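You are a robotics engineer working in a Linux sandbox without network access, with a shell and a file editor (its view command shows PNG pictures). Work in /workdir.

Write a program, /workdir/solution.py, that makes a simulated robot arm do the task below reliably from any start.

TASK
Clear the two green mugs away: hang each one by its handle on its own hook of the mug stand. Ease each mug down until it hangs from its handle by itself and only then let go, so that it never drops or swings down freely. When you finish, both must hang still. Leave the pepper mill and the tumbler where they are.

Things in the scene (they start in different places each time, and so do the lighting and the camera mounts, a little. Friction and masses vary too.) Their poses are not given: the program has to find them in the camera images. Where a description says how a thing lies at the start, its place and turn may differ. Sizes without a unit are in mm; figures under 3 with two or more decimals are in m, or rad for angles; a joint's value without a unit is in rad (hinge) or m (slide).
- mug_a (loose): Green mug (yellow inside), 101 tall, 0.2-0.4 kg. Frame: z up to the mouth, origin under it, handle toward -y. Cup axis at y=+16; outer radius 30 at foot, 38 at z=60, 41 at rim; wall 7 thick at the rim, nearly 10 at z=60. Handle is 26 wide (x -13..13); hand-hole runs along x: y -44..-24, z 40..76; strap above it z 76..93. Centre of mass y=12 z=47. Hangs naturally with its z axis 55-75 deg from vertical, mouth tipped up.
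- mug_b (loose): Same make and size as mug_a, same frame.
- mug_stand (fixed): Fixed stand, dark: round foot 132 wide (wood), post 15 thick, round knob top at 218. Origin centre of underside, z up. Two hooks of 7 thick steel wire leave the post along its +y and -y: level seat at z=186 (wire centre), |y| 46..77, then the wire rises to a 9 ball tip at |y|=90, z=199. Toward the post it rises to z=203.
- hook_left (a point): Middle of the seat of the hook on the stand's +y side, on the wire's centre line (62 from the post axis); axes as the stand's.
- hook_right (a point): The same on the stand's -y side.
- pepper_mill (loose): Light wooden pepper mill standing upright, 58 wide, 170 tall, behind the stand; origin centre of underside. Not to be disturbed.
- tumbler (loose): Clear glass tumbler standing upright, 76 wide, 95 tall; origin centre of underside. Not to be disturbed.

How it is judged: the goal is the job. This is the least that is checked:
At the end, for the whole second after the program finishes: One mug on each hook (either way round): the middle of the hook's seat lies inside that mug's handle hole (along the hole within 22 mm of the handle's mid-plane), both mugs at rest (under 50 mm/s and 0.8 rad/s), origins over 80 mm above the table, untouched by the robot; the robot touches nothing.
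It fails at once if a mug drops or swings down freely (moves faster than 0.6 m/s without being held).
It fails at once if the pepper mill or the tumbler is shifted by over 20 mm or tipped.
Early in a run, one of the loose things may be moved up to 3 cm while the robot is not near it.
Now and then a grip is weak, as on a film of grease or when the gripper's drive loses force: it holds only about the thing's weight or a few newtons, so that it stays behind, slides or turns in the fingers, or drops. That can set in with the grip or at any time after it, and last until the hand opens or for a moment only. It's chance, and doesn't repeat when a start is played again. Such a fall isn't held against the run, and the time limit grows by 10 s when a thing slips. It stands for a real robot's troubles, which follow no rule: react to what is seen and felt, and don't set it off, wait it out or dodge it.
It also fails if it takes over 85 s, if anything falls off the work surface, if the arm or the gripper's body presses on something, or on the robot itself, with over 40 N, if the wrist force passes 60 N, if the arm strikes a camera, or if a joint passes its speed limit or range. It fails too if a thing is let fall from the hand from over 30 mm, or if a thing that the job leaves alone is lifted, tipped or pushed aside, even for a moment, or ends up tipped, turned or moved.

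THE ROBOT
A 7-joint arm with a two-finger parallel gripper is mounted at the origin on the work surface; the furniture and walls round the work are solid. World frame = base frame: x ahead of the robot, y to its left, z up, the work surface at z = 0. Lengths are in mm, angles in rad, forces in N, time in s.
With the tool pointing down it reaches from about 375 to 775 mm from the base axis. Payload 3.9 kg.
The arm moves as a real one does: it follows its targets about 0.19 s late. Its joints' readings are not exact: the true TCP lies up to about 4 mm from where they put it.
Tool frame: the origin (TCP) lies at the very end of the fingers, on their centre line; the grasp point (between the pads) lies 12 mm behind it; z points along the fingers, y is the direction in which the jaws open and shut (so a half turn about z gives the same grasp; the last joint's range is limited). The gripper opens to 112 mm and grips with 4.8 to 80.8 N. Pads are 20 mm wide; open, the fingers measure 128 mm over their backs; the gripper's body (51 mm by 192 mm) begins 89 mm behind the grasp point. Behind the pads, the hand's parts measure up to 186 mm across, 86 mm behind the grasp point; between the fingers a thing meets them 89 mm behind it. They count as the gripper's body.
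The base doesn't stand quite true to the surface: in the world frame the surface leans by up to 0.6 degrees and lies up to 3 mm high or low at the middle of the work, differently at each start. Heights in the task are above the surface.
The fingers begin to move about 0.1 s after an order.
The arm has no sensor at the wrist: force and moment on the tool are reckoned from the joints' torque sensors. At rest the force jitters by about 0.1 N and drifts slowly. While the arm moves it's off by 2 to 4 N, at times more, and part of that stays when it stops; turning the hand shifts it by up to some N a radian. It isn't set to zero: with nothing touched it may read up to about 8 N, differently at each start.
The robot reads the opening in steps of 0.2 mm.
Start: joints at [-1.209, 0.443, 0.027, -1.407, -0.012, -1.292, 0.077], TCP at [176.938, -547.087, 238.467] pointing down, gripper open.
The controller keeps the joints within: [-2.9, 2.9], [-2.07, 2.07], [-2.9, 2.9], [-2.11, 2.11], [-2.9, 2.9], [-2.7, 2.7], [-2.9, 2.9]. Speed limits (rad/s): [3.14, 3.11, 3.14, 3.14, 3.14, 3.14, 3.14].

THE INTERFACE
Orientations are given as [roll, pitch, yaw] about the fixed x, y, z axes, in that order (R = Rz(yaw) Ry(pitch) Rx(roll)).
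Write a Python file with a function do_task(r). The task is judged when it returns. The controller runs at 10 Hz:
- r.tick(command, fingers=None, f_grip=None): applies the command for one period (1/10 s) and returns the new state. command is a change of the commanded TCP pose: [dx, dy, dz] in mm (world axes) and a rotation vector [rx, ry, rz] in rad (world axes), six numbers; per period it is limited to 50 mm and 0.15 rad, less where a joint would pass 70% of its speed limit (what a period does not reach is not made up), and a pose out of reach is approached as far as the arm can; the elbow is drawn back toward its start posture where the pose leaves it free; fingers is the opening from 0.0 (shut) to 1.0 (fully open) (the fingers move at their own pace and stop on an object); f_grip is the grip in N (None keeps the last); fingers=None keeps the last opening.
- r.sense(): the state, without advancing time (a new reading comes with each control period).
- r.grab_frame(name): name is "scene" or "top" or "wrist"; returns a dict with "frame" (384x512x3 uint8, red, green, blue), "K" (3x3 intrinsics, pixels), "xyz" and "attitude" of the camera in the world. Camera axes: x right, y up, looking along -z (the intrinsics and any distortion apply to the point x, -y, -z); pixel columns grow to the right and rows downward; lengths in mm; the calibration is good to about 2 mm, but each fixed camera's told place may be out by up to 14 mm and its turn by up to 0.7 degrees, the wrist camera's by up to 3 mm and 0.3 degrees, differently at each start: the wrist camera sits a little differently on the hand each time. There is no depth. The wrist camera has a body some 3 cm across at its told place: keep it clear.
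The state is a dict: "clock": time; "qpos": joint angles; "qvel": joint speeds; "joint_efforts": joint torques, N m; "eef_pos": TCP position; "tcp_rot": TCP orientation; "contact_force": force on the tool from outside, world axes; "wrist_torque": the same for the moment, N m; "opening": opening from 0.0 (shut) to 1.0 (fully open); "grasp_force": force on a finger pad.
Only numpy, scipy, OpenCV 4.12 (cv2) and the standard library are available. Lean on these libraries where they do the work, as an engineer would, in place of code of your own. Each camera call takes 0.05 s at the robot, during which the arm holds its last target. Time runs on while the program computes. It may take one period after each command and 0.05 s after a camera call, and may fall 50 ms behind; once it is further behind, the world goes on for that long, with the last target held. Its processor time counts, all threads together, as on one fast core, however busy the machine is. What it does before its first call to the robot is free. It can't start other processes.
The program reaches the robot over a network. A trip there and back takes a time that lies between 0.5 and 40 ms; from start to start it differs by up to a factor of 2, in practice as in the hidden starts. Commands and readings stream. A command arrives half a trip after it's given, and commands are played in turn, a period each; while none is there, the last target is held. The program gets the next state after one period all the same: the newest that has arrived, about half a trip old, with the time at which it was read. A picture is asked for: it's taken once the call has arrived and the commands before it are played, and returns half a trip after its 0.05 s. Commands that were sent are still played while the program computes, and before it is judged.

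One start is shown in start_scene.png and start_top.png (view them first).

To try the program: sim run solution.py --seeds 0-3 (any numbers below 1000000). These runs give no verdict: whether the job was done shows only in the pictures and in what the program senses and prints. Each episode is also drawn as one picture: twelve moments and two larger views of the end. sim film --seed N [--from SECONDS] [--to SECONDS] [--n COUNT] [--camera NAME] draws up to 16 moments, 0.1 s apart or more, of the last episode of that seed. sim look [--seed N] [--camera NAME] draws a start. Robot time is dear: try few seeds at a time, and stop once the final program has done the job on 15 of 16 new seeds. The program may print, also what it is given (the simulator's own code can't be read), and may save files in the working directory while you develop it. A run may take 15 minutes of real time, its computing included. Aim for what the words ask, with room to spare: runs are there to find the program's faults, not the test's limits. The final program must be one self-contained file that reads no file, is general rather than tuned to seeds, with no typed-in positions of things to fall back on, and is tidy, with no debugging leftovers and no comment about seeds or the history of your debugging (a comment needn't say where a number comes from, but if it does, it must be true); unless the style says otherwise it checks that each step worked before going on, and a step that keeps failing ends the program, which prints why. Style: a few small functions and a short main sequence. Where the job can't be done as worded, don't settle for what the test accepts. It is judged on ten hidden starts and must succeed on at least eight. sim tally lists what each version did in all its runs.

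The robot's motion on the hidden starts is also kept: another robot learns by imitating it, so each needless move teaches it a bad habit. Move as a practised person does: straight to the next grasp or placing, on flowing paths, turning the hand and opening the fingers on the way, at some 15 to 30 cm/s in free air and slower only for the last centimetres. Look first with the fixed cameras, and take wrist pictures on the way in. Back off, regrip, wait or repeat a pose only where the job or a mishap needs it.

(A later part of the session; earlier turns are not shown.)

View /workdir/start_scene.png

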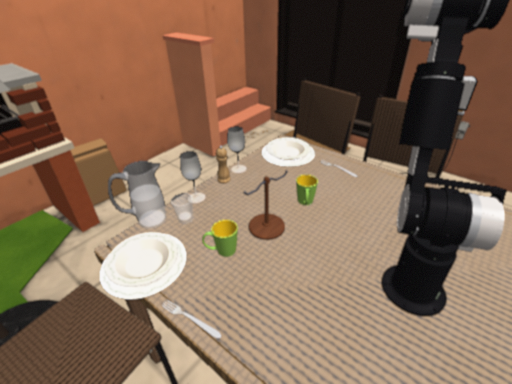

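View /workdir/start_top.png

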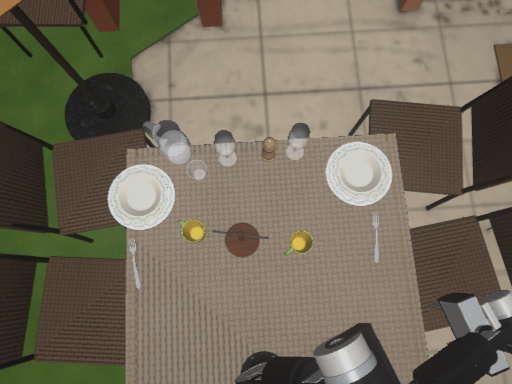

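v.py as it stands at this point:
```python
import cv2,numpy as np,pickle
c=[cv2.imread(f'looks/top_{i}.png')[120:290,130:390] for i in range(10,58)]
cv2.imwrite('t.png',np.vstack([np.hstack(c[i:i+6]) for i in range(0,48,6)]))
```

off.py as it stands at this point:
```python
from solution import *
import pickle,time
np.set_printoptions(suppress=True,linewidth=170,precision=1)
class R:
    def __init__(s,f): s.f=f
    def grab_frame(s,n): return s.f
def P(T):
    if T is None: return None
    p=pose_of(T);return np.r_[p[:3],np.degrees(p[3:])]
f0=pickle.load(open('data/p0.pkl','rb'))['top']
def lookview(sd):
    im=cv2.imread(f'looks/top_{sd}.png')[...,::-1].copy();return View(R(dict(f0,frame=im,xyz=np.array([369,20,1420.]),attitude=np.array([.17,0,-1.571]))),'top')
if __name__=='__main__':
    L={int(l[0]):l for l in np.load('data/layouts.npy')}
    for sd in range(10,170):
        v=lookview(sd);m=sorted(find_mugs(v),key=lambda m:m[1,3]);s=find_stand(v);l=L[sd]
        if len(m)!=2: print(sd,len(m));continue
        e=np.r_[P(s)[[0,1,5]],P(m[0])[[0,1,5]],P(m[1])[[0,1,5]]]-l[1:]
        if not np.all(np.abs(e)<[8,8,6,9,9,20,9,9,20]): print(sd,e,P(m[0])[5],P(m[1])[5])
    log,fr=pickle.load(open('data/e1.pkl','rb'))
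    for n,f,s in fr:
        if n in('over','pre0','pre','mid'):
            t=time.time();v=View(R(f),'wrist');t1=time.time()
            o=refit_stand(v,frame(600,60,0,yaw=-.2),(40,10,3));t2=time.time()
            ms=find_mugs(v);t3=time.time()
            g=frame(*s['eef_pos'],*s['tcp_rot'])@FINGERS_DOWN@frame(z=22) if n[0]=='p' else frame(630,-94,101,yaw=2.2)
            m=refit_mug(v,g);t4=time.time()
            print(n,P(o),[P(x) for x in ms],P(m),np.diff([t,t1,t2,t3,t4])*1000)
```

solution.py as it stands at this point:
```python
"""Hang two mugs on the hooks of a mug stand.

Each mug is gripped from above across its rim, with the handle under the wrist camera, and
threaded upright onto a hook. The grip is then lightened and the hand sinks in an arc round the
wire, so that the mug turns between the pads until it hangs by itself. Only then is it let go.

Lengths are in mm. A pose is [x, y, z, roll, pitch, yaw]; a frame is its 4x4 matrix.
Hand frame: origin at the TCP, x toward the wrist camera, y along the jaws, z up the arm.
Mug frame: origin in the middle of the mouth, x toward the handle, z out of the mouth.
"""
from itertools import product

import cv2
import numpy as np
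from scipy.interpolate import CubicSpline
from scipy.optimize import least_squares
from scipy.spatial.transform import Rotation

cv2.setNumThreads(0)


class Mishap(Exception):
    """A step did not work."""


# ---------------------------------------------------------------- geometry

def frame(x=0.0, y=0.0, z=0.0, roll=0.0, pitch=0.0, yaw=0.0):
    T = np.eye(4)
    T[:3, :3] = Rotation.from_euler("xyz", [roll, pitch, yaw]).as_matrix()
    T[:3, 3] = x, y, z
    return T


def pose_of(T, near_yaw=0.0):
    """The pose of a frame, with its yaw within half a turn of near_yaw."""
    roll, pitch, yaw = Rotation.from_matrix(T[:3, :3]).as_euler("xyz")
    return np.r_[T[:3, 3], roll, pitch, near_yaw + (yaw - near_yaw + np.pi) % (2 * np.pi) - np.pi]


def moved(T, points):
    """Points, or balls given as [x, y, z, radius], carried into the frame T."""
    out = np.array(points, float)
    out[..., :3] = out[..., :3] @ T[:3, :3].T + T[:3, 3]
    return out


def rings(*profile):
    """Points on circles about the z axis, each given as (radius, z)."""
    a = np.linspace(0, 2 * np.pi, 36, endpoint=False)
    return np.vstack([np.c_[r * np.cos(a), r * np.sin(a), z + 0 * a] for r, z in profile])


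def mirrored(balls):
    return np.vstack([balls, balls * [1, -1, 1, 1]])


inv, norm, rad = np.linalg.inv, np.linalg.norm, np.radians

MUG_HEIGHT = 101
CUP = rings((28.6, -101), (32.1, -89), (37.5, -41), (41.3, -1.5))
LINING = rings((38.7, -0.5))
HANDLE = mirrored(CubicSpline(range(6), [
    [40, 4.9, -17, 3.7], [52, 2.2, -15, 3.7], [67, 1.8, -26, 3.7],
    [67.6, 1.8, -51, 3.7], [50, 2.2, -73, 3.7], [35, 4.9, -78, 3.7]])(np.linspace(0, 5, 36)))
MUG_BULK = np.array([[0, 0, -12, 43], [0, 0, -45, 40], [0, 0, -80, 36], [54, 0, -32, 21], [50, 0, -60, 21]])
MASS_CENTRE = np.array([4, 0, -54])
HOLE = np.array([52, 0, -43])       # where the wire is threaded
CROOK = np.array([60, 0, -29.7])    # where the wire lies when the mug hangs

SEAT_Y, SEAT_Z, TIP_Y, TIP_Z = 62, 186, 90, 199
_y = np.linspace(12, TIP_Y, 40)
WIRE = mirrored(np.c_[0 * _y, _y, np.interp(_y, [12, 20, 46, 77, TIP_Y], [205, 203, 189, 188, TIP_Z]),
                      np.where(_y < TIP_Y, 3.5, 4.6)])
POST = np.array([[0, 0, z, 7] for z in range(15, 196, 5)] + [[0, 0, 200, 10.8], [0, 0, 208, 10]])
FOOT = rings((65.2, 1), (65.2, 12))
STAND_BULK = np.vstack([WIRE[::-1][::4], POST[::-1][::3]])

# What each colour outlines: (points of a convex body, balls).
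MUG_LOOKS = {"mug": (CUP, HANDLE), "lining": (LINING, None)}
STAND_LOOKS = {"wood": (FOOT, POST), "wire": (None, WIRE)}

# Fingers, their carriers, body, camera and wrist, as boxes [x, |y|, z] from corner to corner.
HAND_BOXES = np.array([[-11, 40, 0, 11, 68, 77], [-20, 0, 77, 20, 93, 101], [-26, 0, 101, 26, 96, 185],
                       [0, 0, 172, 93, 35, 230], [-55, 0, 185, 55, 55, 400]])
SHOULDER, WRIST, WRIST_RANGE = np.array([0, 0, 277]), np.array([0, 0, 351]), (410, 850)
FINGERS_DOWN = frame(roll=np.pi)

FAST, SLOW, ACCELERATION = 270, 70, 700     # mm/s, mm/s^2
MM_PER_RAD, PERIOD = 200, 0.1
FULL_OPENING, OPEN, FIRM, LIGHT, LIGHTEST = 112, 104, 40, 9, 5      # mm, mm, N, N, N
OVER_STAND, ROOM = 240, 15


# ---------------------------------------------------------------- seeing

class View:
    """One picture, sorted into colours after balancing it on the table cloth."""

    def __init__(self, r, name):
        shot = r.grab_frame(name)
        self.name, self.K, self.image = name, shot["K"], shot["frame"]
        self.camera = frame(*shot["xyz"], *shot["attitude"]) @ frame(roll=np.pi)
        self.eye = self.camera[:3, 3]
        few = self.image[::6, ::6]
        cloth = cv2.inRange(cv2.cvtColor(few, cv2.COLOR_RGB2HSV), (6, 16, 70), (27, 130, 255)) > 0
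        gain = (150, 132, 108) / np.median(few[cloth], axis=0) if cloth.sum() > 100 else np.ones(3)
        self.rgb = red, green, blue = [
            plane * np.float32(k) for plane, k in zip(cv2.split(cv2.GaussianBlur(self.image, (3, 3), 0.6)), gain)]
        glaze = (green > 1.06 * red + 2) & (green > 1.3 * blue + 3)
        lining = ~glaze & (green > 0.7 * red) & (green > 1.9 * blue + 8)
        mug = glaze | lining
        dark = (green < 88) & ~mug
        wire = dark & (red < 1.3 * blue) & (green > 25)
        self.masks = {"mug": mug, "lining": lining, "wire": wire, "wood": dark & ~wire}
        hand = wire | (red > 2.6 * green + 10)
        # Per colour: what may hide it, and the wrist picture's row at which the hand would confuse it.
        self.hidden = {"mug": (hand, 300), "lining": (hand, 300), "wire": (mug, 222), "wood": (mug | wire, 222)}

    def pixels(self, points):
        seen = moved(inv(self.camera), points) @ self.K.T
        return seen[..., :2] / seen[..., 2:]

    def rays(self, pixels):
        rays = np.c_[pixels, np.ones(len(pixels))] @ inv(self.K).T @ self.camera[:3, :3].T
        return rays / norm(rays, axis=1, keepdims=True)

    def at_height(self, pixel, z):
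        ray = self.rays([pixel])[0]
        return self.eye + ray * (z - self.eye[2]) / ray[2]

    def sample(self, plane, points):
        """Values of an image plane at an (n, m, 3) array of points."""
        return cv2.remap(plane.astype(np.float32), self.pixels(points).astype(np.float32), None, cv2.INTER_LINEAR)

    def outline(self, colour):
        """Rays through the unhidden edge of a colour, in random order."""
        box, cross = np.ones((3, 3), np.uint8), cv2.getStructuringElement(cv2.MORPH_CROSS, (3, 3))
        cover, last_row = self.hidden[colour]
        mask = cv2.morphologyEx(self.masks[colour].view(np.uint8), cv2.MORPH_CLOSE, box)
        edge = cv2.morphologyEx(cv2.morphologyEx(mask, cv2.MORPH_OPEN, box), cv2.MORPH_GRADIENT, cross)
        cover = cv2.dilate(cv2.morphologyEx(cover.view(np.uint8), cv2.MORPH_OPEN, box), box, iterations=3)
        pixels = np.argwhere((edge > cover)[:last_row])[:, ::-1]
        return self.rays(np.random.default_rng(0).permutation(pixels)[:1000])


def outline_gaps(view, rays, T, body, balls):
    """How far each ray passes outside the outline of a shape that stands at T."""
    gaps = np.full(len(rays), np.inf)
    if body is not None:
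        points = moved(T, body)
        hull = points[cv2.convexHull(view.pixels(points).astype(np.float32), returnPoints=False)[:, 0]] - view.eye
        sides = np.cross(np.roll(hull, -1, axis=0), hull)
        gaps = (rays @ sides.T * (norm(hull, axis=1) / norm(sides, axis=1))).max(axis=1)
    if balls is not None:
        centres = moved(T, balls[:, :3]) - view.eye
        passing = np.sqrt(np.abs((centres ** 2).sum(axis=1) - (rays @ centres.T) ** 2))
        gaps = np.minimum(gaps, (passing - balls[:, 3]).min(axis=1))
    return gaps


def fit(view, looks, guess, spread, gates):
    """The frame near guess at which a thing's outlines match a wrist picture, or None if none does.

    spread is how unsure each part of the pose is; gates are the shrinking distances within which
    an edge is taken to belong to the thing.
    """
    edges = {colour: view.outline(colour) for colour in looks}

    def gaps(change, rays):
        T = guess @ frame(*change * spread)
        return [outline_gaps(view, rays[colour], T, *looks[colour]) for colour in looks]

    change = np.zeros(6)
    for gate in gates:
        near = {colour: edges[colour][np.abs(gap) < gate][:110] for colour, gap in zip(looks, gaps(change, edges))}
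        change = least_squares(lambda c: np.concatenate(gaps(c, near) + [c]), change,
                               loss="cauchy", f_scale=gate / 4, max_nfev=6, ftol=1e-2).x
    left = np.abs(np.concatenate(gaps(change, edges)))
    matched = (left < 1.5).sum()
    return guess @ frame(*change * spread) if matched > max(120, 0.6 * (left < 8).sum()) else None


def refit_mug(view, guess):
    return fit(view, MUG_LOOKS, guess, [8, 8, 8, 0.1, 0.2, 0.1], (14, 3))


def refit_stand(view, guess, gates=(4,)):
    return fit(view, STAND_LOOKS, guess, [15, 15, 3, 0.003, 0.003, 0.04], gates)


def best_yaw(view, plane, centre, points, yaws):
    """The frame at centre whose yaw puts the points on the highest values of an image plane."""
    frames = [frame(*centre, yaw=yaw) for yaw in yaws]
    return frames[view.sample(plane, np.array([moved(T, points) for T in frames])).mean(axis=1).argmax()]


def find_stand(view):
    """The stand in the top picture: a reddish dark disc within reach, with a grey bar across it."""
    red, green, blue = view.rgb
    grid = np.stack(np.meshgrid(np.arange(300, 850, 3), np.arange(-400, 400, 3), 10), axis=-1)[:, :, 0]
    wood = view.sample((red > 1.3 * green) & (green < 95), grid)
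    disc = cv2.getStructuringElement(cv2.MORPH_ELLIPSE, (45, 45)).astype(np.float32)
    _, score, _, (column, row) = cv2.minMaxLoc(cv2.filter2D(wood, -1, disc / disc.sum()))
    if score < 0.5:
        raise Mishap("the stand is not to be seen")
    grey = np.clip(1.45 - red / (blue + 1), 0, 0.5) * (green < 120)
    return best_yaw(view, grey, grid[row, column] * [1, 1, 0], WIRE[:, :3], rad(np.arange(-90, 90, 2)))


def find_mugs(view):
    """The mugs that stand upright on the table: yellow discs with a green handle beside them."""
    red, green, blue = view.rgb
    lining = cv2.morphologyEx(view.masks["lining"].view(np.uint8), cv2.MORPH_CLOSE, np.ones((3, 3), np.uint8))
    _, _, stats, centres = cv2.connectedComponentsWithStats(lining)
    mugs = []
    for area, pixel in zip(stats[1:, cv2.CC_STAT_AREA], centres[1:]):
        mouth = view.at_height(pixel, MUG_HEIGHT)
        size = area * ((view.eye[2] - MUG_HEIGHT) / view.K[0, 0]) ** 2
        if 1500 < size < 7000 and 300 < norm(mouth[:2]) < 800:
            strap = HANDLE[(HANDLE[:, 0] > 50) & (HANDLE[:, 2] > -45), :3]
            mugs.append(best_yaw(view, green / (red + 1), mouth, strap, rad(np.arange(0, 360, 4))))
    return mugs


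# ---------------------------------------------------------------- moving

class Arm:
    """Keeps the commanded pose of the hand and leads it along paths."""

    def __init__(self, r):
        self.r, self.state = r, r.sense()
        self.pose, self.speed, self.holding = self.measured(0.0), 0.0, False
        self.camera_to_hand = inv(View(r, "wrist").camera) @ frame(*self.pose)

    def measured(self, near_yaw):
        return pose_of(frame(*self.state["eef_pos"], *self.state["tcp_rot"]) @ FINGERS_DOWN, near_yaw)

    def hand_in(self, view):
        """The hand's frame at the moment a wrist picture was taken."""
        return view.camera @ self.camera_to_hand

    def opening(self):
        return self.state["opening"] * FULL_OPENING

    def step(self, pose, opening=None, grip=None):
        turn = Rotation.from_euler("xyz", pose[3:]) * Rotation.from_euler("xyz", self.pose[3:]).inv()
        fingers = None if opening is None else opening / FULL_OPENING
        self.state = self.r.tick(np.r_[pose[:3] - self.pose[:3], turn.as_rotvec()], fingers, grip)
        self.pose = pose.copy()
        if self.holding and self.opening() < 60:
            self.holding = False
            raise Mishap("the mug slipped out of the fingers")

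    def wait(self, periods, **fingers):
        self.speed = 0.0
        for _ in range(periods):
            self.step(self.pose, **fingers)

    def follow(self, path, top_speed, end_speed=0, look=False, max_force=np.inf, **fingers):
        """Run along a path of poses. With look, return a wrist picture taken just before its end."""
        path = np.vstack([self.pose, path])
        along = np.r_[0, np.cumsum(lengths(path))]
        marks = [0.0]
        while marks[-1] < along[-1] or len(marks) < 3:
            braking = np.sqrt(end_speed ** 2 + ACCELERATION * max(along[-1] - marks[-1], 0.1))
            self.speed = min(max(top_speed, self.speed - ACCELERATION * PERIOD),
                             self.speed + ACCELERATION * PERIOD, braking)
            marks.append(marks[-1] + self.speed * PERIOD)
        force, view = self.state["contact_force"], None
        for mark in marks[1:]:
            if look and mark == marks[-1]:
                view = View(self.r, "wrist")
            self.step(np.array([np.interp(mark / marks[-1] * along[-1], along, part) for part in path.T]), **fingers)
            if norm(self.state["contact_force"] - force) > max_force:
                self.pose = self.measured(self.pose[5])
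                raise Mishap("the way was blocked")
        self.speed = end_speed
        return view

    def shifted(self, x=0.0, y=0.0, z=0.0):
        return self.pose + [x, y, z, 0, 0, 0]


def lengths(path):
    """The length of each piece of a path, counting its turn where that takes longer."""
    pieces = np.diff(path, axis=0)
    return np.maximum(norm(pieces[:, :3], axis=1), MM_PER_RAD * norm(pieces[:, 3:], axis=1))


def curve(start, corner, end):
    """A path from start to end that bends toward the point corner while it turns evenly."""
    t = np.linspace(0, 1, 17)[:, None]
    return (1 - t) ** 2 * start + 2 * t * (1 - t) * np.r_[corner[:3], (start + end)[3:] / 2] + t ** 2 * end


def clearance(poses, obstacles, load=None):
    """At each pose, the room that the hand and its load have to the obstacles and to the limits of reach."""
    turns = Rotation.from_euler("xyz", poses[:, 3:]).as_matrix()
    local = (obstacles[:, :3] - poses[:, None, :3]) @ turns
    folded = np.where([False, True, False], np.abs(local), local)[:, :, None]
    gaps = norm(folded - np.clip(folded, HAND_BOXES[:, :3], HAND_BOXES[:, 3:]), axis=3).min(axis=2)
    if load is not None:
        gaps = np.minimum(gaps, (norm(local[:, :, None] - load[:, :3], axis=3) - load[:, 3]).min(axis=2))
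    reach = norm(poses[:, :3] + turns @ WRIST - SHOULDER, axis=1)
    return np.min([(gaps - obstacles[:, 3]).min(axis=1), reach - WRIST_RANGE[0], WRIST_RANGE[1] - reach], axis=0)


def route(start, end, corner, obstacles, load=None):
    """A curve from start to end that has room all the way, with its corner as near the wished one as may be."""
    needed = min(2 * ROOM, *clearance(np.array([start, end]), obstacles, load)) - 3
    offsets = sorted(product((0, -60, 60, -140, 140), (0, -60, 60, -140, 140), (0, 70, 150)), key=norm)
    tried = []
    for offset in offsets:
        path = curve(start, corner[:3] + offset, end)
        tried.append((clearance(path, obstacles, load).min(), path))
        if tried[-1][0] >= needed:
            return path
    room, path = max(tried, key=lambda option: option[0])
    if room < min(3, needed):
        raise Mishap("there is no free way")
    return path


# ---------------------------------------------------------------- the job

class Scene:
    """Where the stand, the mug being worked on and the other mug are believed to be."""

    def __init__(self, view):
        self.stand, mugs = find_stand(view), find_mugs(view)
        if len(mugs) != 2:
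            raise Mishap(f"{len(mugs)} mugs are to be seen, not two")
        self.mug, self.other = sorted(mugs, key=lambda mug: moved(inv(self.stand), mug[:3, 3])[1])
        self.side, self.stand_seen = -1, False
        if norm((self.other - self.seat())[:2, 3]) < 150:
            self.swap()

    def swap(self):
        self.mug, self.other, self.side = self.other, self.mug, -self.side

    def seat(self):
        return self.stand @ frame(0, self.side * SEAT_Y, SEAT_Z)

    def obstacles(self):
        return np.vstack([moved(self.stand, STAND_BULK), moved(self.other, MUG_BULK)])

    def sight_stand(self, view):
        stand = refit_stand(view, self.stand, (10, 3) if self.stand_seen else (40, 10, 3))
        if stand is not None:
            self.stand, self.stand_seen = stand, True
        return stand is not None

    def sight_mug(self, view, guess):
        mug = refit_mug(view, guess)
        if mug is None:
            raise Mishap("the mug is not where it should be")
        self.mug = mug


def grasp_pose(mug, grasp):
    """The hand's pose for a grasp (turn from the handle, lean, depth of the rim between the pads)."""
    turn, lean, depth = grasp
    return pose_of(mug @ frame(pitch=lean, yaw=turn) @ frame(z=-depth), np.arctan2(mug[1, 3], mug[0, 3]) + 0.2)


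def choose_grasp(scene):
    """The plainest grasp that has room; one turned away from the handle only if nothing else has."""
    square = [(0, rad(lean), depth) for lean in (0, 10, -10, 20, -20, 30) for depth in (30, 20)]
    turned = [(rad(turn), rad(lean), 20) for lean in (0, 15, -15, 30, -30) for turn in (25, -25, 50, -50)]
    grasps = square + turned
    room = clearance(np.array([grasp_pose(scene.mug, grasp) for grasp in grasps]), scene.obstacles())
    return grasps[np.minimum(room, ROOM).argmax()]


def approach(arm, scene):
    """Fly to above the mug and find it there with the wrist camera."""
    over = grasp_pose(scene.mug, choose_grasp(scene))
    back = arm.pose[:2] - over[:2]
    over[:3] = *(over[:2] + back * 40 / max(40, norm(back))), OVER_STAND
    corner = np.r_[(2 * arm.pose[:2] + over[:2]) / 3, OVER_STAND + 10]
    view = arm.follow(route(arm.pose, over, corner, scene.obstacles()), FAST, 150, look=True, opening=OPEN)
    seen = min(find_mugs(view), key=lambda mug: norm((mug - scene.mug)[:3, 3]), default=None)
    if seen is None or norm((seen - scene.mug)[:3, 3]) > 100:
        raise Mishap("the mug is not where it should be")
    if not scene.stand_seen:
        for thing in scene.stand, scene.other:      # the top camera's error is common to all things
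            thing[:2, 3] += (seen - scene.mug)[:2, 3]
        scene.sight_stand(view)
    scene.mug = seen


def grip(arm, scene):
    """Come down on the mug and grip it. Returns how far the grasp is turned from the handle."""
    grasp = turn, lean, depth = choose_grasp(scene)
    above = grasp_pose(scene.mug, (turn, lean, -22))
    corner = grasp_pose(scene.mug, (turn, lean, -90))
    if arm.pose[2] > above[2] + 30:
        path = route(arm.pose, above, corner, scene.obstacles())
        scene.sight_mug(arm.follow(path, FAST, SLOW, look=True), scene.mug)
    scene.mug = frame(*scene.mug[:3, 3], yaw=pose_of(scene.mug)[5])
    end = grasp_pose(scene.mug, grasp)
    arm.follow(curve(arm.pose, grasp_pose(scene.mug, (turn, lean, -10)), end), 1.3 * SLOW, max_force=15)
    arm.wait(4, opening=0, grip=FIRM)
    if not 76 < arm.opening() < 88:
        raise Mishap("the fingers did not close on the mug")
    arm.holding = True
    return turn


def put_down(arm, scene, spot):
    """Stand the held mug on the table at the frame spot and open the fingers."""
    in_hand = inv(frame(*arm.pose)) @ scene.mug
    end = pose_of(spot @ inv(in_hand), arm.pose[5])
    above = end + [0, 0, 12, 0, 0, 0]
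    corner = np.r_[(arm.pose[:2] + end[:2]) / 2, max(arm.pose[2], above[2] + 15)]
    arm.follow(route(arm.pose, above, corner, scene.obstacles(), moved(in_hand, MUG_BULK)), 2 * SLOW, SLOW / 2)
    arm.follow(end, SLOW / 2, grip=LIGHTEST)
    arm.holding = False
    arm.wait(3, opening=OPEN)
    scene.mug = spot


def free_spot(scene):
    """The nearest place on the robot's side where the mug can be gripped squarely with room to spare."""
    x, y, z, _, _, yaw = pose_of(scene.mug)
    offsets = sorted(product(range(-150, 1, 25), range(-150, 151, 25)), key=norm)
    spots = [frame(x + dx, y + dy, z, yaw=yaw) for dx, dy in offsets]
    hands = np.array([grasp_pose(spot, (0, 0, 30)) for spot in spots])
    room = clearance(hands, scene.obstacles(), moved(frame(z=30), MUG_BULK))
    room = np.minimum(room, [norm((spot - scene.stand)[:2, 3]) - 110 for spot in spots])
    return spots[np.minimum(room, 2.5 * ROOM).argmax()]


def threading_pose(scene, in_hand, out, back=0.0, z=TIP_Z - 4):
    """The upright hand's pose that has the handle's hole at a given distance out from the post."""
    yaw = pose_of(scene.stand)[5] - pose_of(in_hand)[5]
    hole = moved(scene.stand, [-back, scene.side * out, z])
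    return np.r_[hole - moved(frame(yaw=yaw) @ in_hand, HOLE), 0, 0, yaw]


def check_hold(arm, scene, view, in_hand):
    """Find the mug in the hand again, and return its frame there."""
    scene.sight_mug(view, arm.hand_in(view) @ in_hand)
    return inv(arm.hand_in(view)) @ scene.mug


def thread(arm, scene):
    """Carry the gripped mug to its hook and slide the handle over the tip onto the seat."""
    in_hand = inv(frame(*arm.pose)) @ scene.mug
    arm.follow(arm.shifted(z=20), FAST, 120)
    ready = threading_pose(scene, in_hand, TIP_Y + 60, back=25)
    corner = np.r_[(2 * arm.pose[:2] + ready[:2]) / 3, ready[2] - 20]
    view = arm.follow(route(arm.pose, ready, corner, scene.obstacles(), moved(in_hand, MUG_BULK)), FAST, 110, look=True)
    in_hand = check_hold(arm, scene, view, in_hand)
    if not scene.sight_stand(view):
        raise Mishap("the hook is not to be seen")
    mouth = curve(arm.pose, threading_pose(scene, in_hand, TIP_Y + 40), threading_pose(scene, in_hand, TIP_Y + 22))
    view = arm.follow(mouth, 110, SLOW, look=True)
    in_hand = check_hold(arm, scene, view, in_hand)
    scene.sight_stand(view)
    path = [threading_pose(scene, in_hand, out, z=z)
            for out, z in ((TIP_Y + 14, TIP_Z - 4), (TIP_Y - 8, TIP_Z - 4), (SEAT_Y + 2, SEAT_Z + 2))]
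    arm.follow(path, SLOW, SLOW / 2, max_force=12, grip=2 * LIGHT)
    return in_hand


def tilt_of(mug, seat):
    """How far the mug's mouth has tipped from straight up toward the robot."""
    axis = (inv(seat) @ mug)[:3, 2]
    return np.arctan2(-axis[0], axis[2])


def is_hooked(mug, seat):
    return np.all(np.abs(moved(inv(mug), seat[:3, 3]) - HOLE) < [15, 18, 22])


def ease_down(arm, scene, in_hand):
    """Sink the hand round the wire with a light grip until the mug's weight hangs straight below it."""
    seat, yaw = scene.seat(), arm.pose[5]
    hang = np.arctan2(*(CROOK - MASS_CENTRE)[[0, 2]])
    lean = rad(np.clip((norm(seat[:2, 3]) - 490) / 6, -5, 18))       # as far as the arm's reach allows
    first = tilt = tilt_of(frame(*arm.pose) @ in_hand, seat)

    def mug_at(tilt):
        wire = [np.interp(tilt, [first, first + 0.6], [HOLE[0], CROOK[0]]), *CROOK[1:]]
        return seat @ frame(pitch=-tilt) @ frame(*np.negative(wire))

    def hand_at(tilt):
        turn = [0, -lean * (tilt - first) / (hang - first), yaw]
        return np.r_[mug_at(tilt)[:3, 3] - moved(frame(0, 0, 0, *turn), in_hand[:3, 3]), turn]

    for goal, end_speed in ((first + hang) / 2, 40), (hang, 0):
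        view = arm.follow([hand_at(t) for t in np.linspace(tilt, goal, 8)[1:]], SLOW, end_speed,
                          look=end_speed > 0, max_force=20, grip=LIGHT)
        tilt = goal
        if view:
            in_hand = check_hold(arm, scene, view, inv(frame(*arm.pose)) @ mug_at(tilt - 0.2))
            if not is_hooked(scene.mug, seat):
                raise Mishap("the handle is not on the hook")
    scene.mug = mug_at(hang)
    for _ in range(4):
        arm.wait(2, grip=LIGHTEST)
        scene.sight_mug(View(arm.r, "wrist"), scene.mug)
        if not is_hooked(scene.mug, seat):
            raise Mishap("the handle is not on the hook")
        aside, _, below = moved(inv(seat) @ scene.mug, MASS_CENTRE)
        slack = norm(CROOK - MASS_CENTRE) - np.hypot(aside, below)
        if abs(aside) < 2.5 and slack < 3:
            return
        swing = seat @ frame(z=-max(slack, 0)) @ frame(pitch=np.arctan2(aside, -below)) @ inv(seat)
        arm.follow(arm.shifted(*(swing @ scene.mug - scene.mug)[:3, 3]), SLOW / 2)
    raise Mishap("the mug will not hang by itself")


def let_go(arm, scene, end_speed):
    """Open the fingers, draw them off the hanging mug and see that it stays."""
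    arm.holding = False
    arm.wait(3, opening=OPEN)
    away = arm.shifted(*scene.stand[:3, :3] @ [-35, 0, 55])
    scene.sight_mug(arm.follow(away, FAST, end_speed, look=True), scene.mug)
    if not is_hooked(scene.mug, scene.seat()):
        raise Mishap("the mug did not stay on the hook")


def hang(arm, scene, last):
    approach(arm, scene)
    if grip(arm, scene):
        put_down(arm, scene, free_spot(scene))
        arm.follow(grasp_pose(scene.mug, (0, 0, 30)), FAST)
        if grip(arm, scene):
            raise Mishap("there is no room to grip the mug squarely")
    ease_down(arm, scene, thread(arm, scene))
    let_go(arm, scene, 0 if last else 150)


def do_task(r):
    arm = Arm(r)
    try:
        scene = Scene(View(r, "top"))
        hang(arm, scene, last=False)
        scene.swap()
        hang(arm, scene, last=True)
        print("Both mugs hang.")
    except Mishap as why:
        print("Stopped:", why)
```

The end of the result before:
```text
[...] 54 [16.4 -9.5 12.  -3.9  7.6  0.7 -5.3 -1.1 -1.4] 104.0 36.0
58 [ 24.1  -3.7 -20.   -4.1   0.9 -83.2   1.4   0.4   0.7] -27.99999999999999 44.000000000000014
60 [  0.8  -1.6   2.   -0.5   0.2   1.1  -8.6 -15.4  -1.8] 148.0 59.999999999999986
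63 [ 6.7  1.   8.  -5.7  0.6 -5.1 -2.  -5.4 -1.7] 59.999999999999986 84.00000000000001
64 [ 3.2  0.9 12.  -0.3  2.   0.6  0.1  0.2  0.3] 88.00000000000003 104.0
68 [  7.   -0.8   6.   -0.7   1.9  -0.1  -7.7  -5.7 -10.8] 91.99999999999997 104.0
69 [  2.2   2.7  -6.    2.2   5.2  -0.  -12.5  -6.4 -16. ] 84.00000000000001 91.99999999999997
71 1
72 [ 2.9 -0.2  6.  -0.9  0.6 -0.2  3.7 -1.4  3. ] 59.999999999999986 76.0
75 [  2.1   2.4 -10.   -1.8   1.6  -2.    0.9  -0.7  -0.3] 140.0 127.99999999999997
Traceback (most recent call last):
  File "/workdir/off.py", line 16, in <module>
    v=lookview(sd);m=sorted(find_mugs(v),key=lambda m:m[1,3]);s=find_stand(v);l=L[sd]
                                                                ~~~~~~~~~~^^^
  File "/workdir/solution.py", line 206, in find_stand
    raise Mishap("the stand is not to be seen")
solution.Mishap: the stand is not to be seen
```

```bash
cd /workdir; cat > v.py <<'EOF'
from off import *
out=[]
for sd in (17,25,35,41,46,58,71,76,77,42,54,69):
    v=lookview(sd);r,g,b=v.rgb
    a=v.image[...,::-1]
    y=np.clip((np.minimum(r,g)-b)/(r+g+b+30)*700,0,255)
    gr=np.clip(((g-r)/(g+r+20)+.06)*1200,0,255)
    wd=np.clip(((r-g)/(g+r+20)-.04)*1200,0,255)
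    o=np.dstack([y,gr,wd]).astype(np.uint8)
    out.append(np.vstack([cv2.resize(x[135:275,140:380],None,fx=2,fy=2) for x in(a,o)]))
cv2.imwrite('t.png',np.vstack([np.hstack(out[i:i+4]) for i in(0,4,8)]))
EOF
python3 v.py
```

View /workdir/t.png

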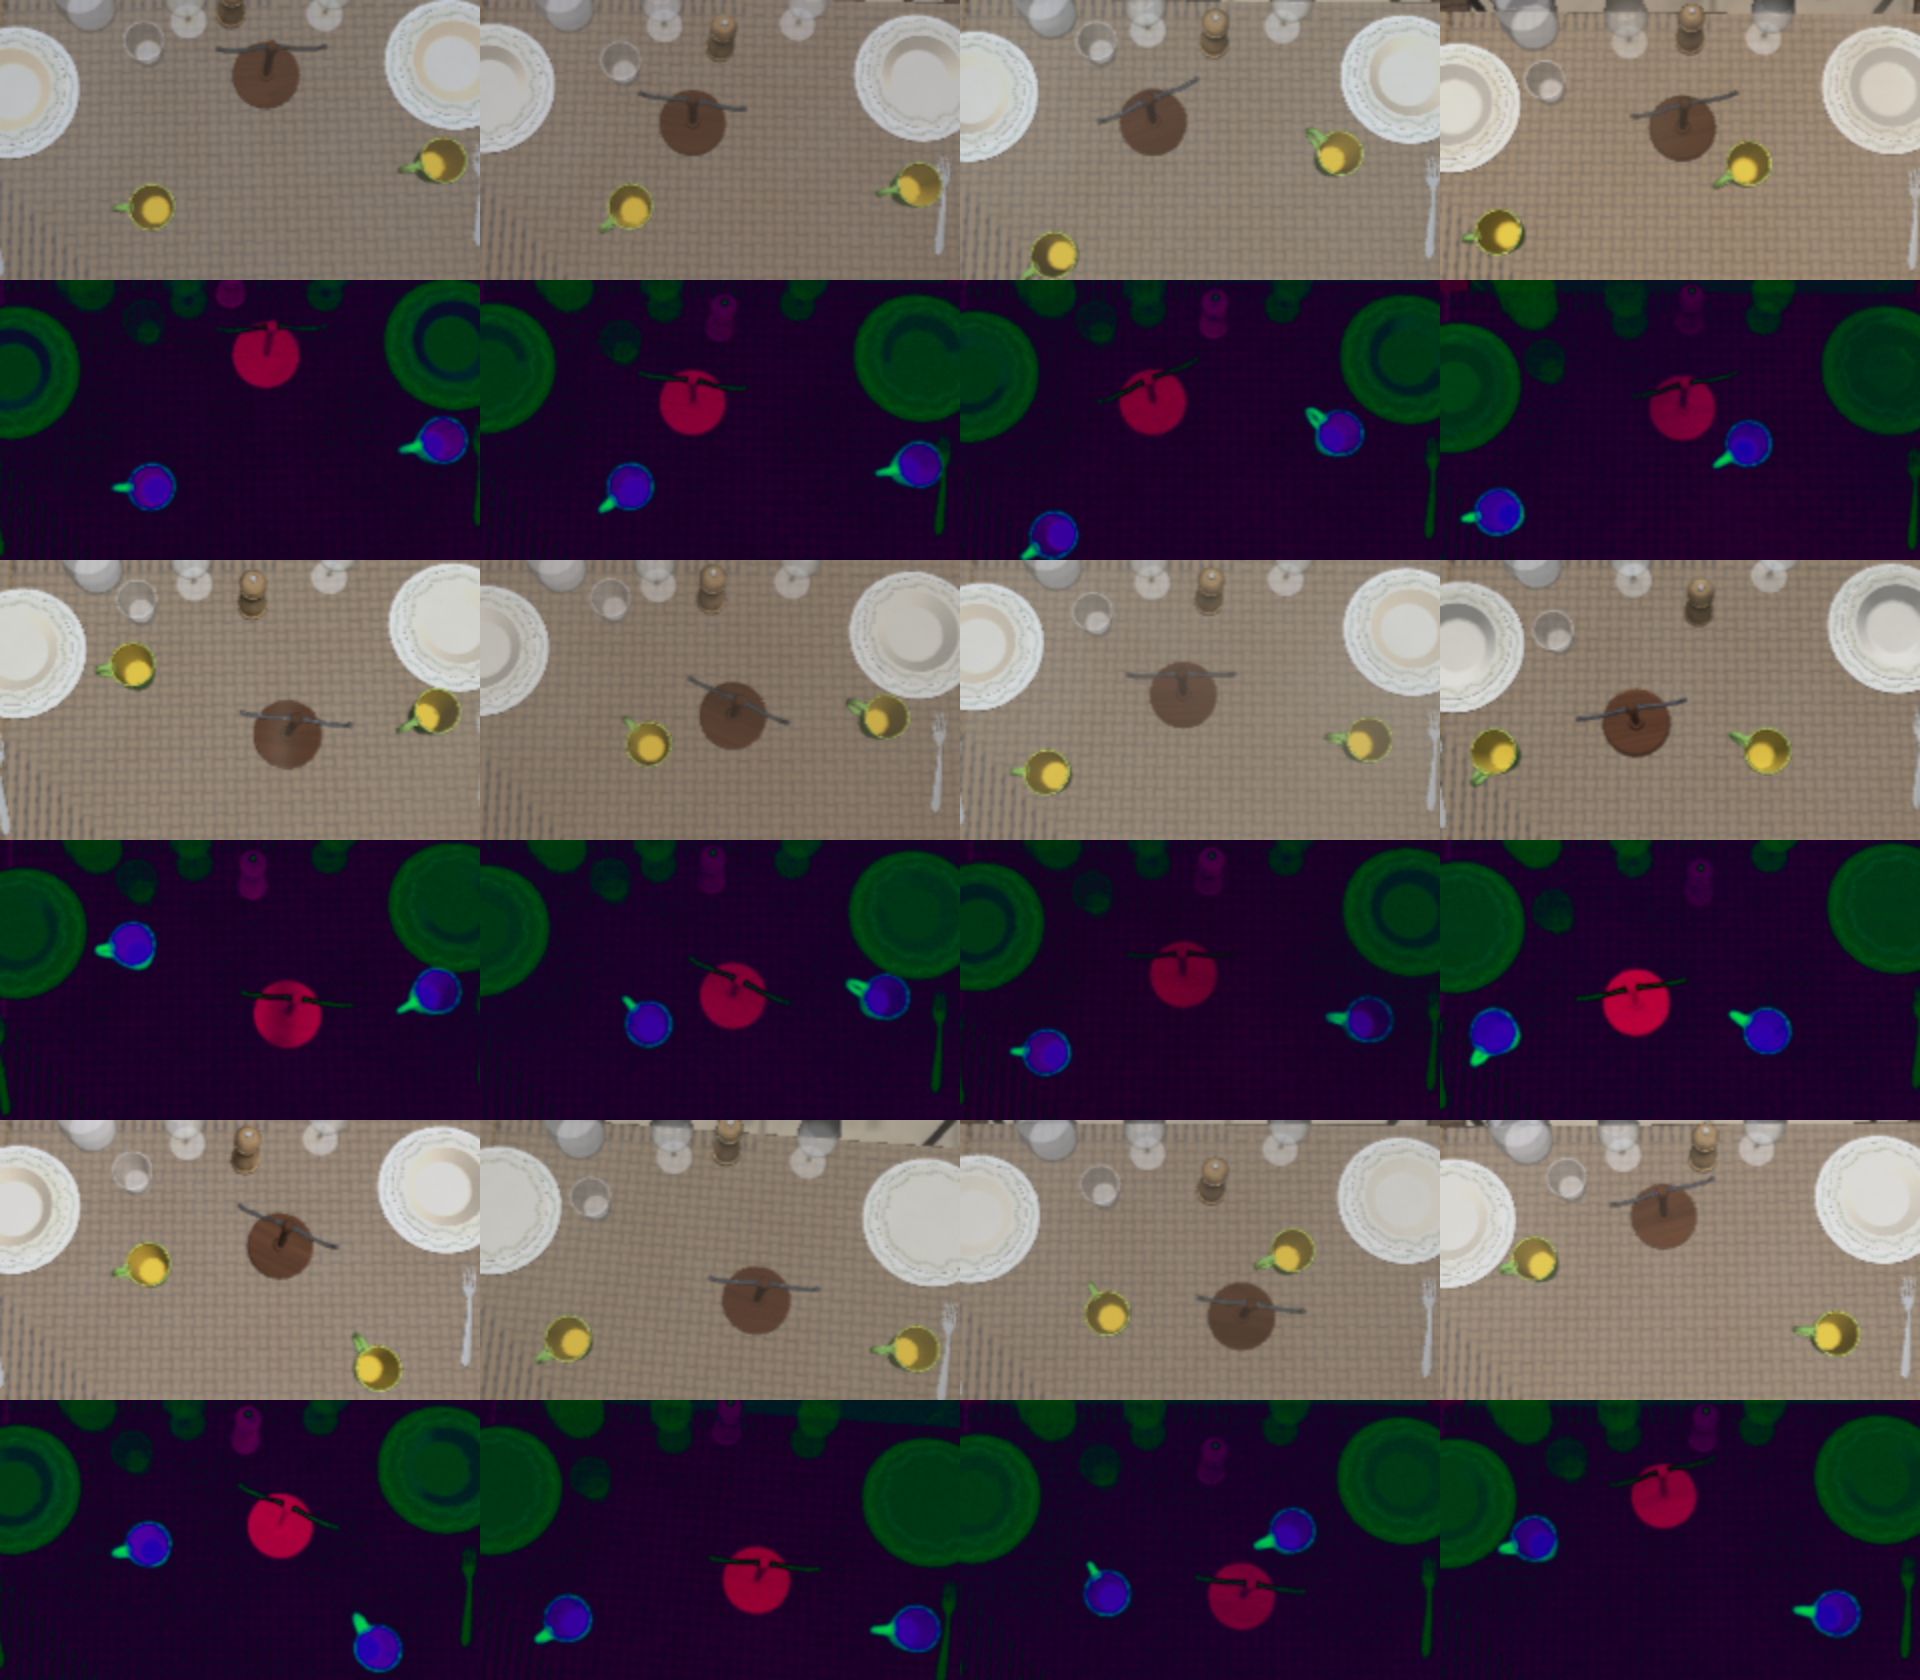

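```bash
cd /workdir; export OMP_NUM_THREADS=1 OPENBLAS_NUM_THREADS=1; python3 - <<'EOF'
s=open('solution.py').read()
s=s.replace("""        lining = ~glaze & (green > 0.7 * red) & (green > 1.9 * blue + 8)
        mug = glaze | lining
        dark = (green < 88) & ~mug
        wire = dark & (red < 1.3 * blue) & (green > 25)
        self.masks = {"mug": mug, "lining": lining, "wire": wire, "wood": dark & ~wire}
""","""        lining = ~glaze & (green > 0.48 * red + 0.67 * blue + 2)
        mug = glaze | lining
        dark = (green < 88) & ~mug
        wire = (dark & (red < 1.3 * blue) | (green < 115) & (red < 1.08 * blue)) & (green > 25) & ~mug
        wood = (dark | (red > 1.24 * green)) & ~wire & ~mug
        self.masks = {"mug": mug, "lining": lining, "wire": wire, "wood": wood}
""")
s=s.replace("""    wood = view.sample((red > 1.3 * green) & (green < 95), grid)
""","""    wood = view.sample(np.clip((red / (green + 1) - 1.13) / 0.15, 0, 1), grid)
""")
s=s.replace("""    grey = np.clip(1.45 - red / (blue + 1), 0, 0.5) * (green < 120)
""","""    grey = np.clip(blue / (red + 1), 0.7, 1) * np.clip(150 - green, 15, 45)
""")
s=s.replace("np.arange(300, 850, 3), np.arange(-400, 400, 3)","np.arange(350, 850, 3), np.arange(-350, 350, 3)")
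s=s.replace("1500 < size < 7000","2500 < size < 7000")
open('solution.py','w').write(s)
s=open('off.py').read()
s=s.replace("    L={int(l[0])","    out=[];A=[]\n    L={int(l[0])")
s=s.replace("        e=np.r_","""        A.append(np.r_[sd,P(s)[[0,1,5]],P(m[0])[[0,1,5]],P(m[1])[[0,1,5]]])
        im=cv2.resize(v.image[...,::-1],None,fx=1.5,fy=1.5)
        for T,pts in((s,[[0,90,199],[0,-90,199],[0,0,10]]),(m[0],[[0,0,0],[68,0,-25]]),(m[1],[[0,0,0],[68,0,-25]])):
            for p in v.pixels(moved(T,pts)): cv2.circle(im,tuple(np.round(p*1.5+.25).astype(int)),1,(0,0,255),-1)
        e=np.r_""").replace("print(sd,e,P(m[0])[5],P(m[1])[5])","out.append(im[200:440,200:580])")
s=s.replace("    log,fr=","    np.save('data/lay2.npy',A);print(len(out),np.percentile(A,[0,2,50,98,100],axis=0));out=(out+[out[0]*0]*30)[:30];cv2.imwrite('t.png',np.vstack([np.hstack(out[i:i+5]) for i in range(0,30,5)]))\n    log,fr=")
open('off.py','w').write(s)
EOF
python3 off.py
```

View /workdir/t.png

```text
69 [[  10.   434.  -143.   -40.   329.8 -371.2   24.   358.9   86.6   32. ]
 [  13.2  476.  -110.8  -29.6  350.7 -352.4   36.   375.   106.6   40. ]
 [  89.5  575.    11.5    0.   481.5 -223.6   92.   470.1  256.    96. ]
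 [ 165.8  707.3  134.9   27.6  603.8 -106.7  148.   580.1  359.8  140. ]
 [ 169.   716.   154.    34.   626.3  -86.   156.   636.   373.7  156. ]]
mid None [] None [14.3 20.2  5.7 11.6]
over [582.1  77.6   2.   -0.   -0.  -10.4] [array([634. , -99.3, 101. ,   0. ,   0. , 132. ])] [633.2 -98.8 109.8  -2.9   0.3 133.2] [ 4.2 41.3  9.5 46.5]
pre0 [580.3  80.9   6.7   0.1   0.  -13.9] [] [497.4 -51.6 239.6   4.    0.7 -10.6] [ 3.6 43.3  4.7 35.8]
pre [580.5  81.2   6.3   0.2   0.1 -13.8] [] [503.5 -22.2 238.8   3.8   1.  -10.6] [ 3.3 40.4  4.4 36. ]
```

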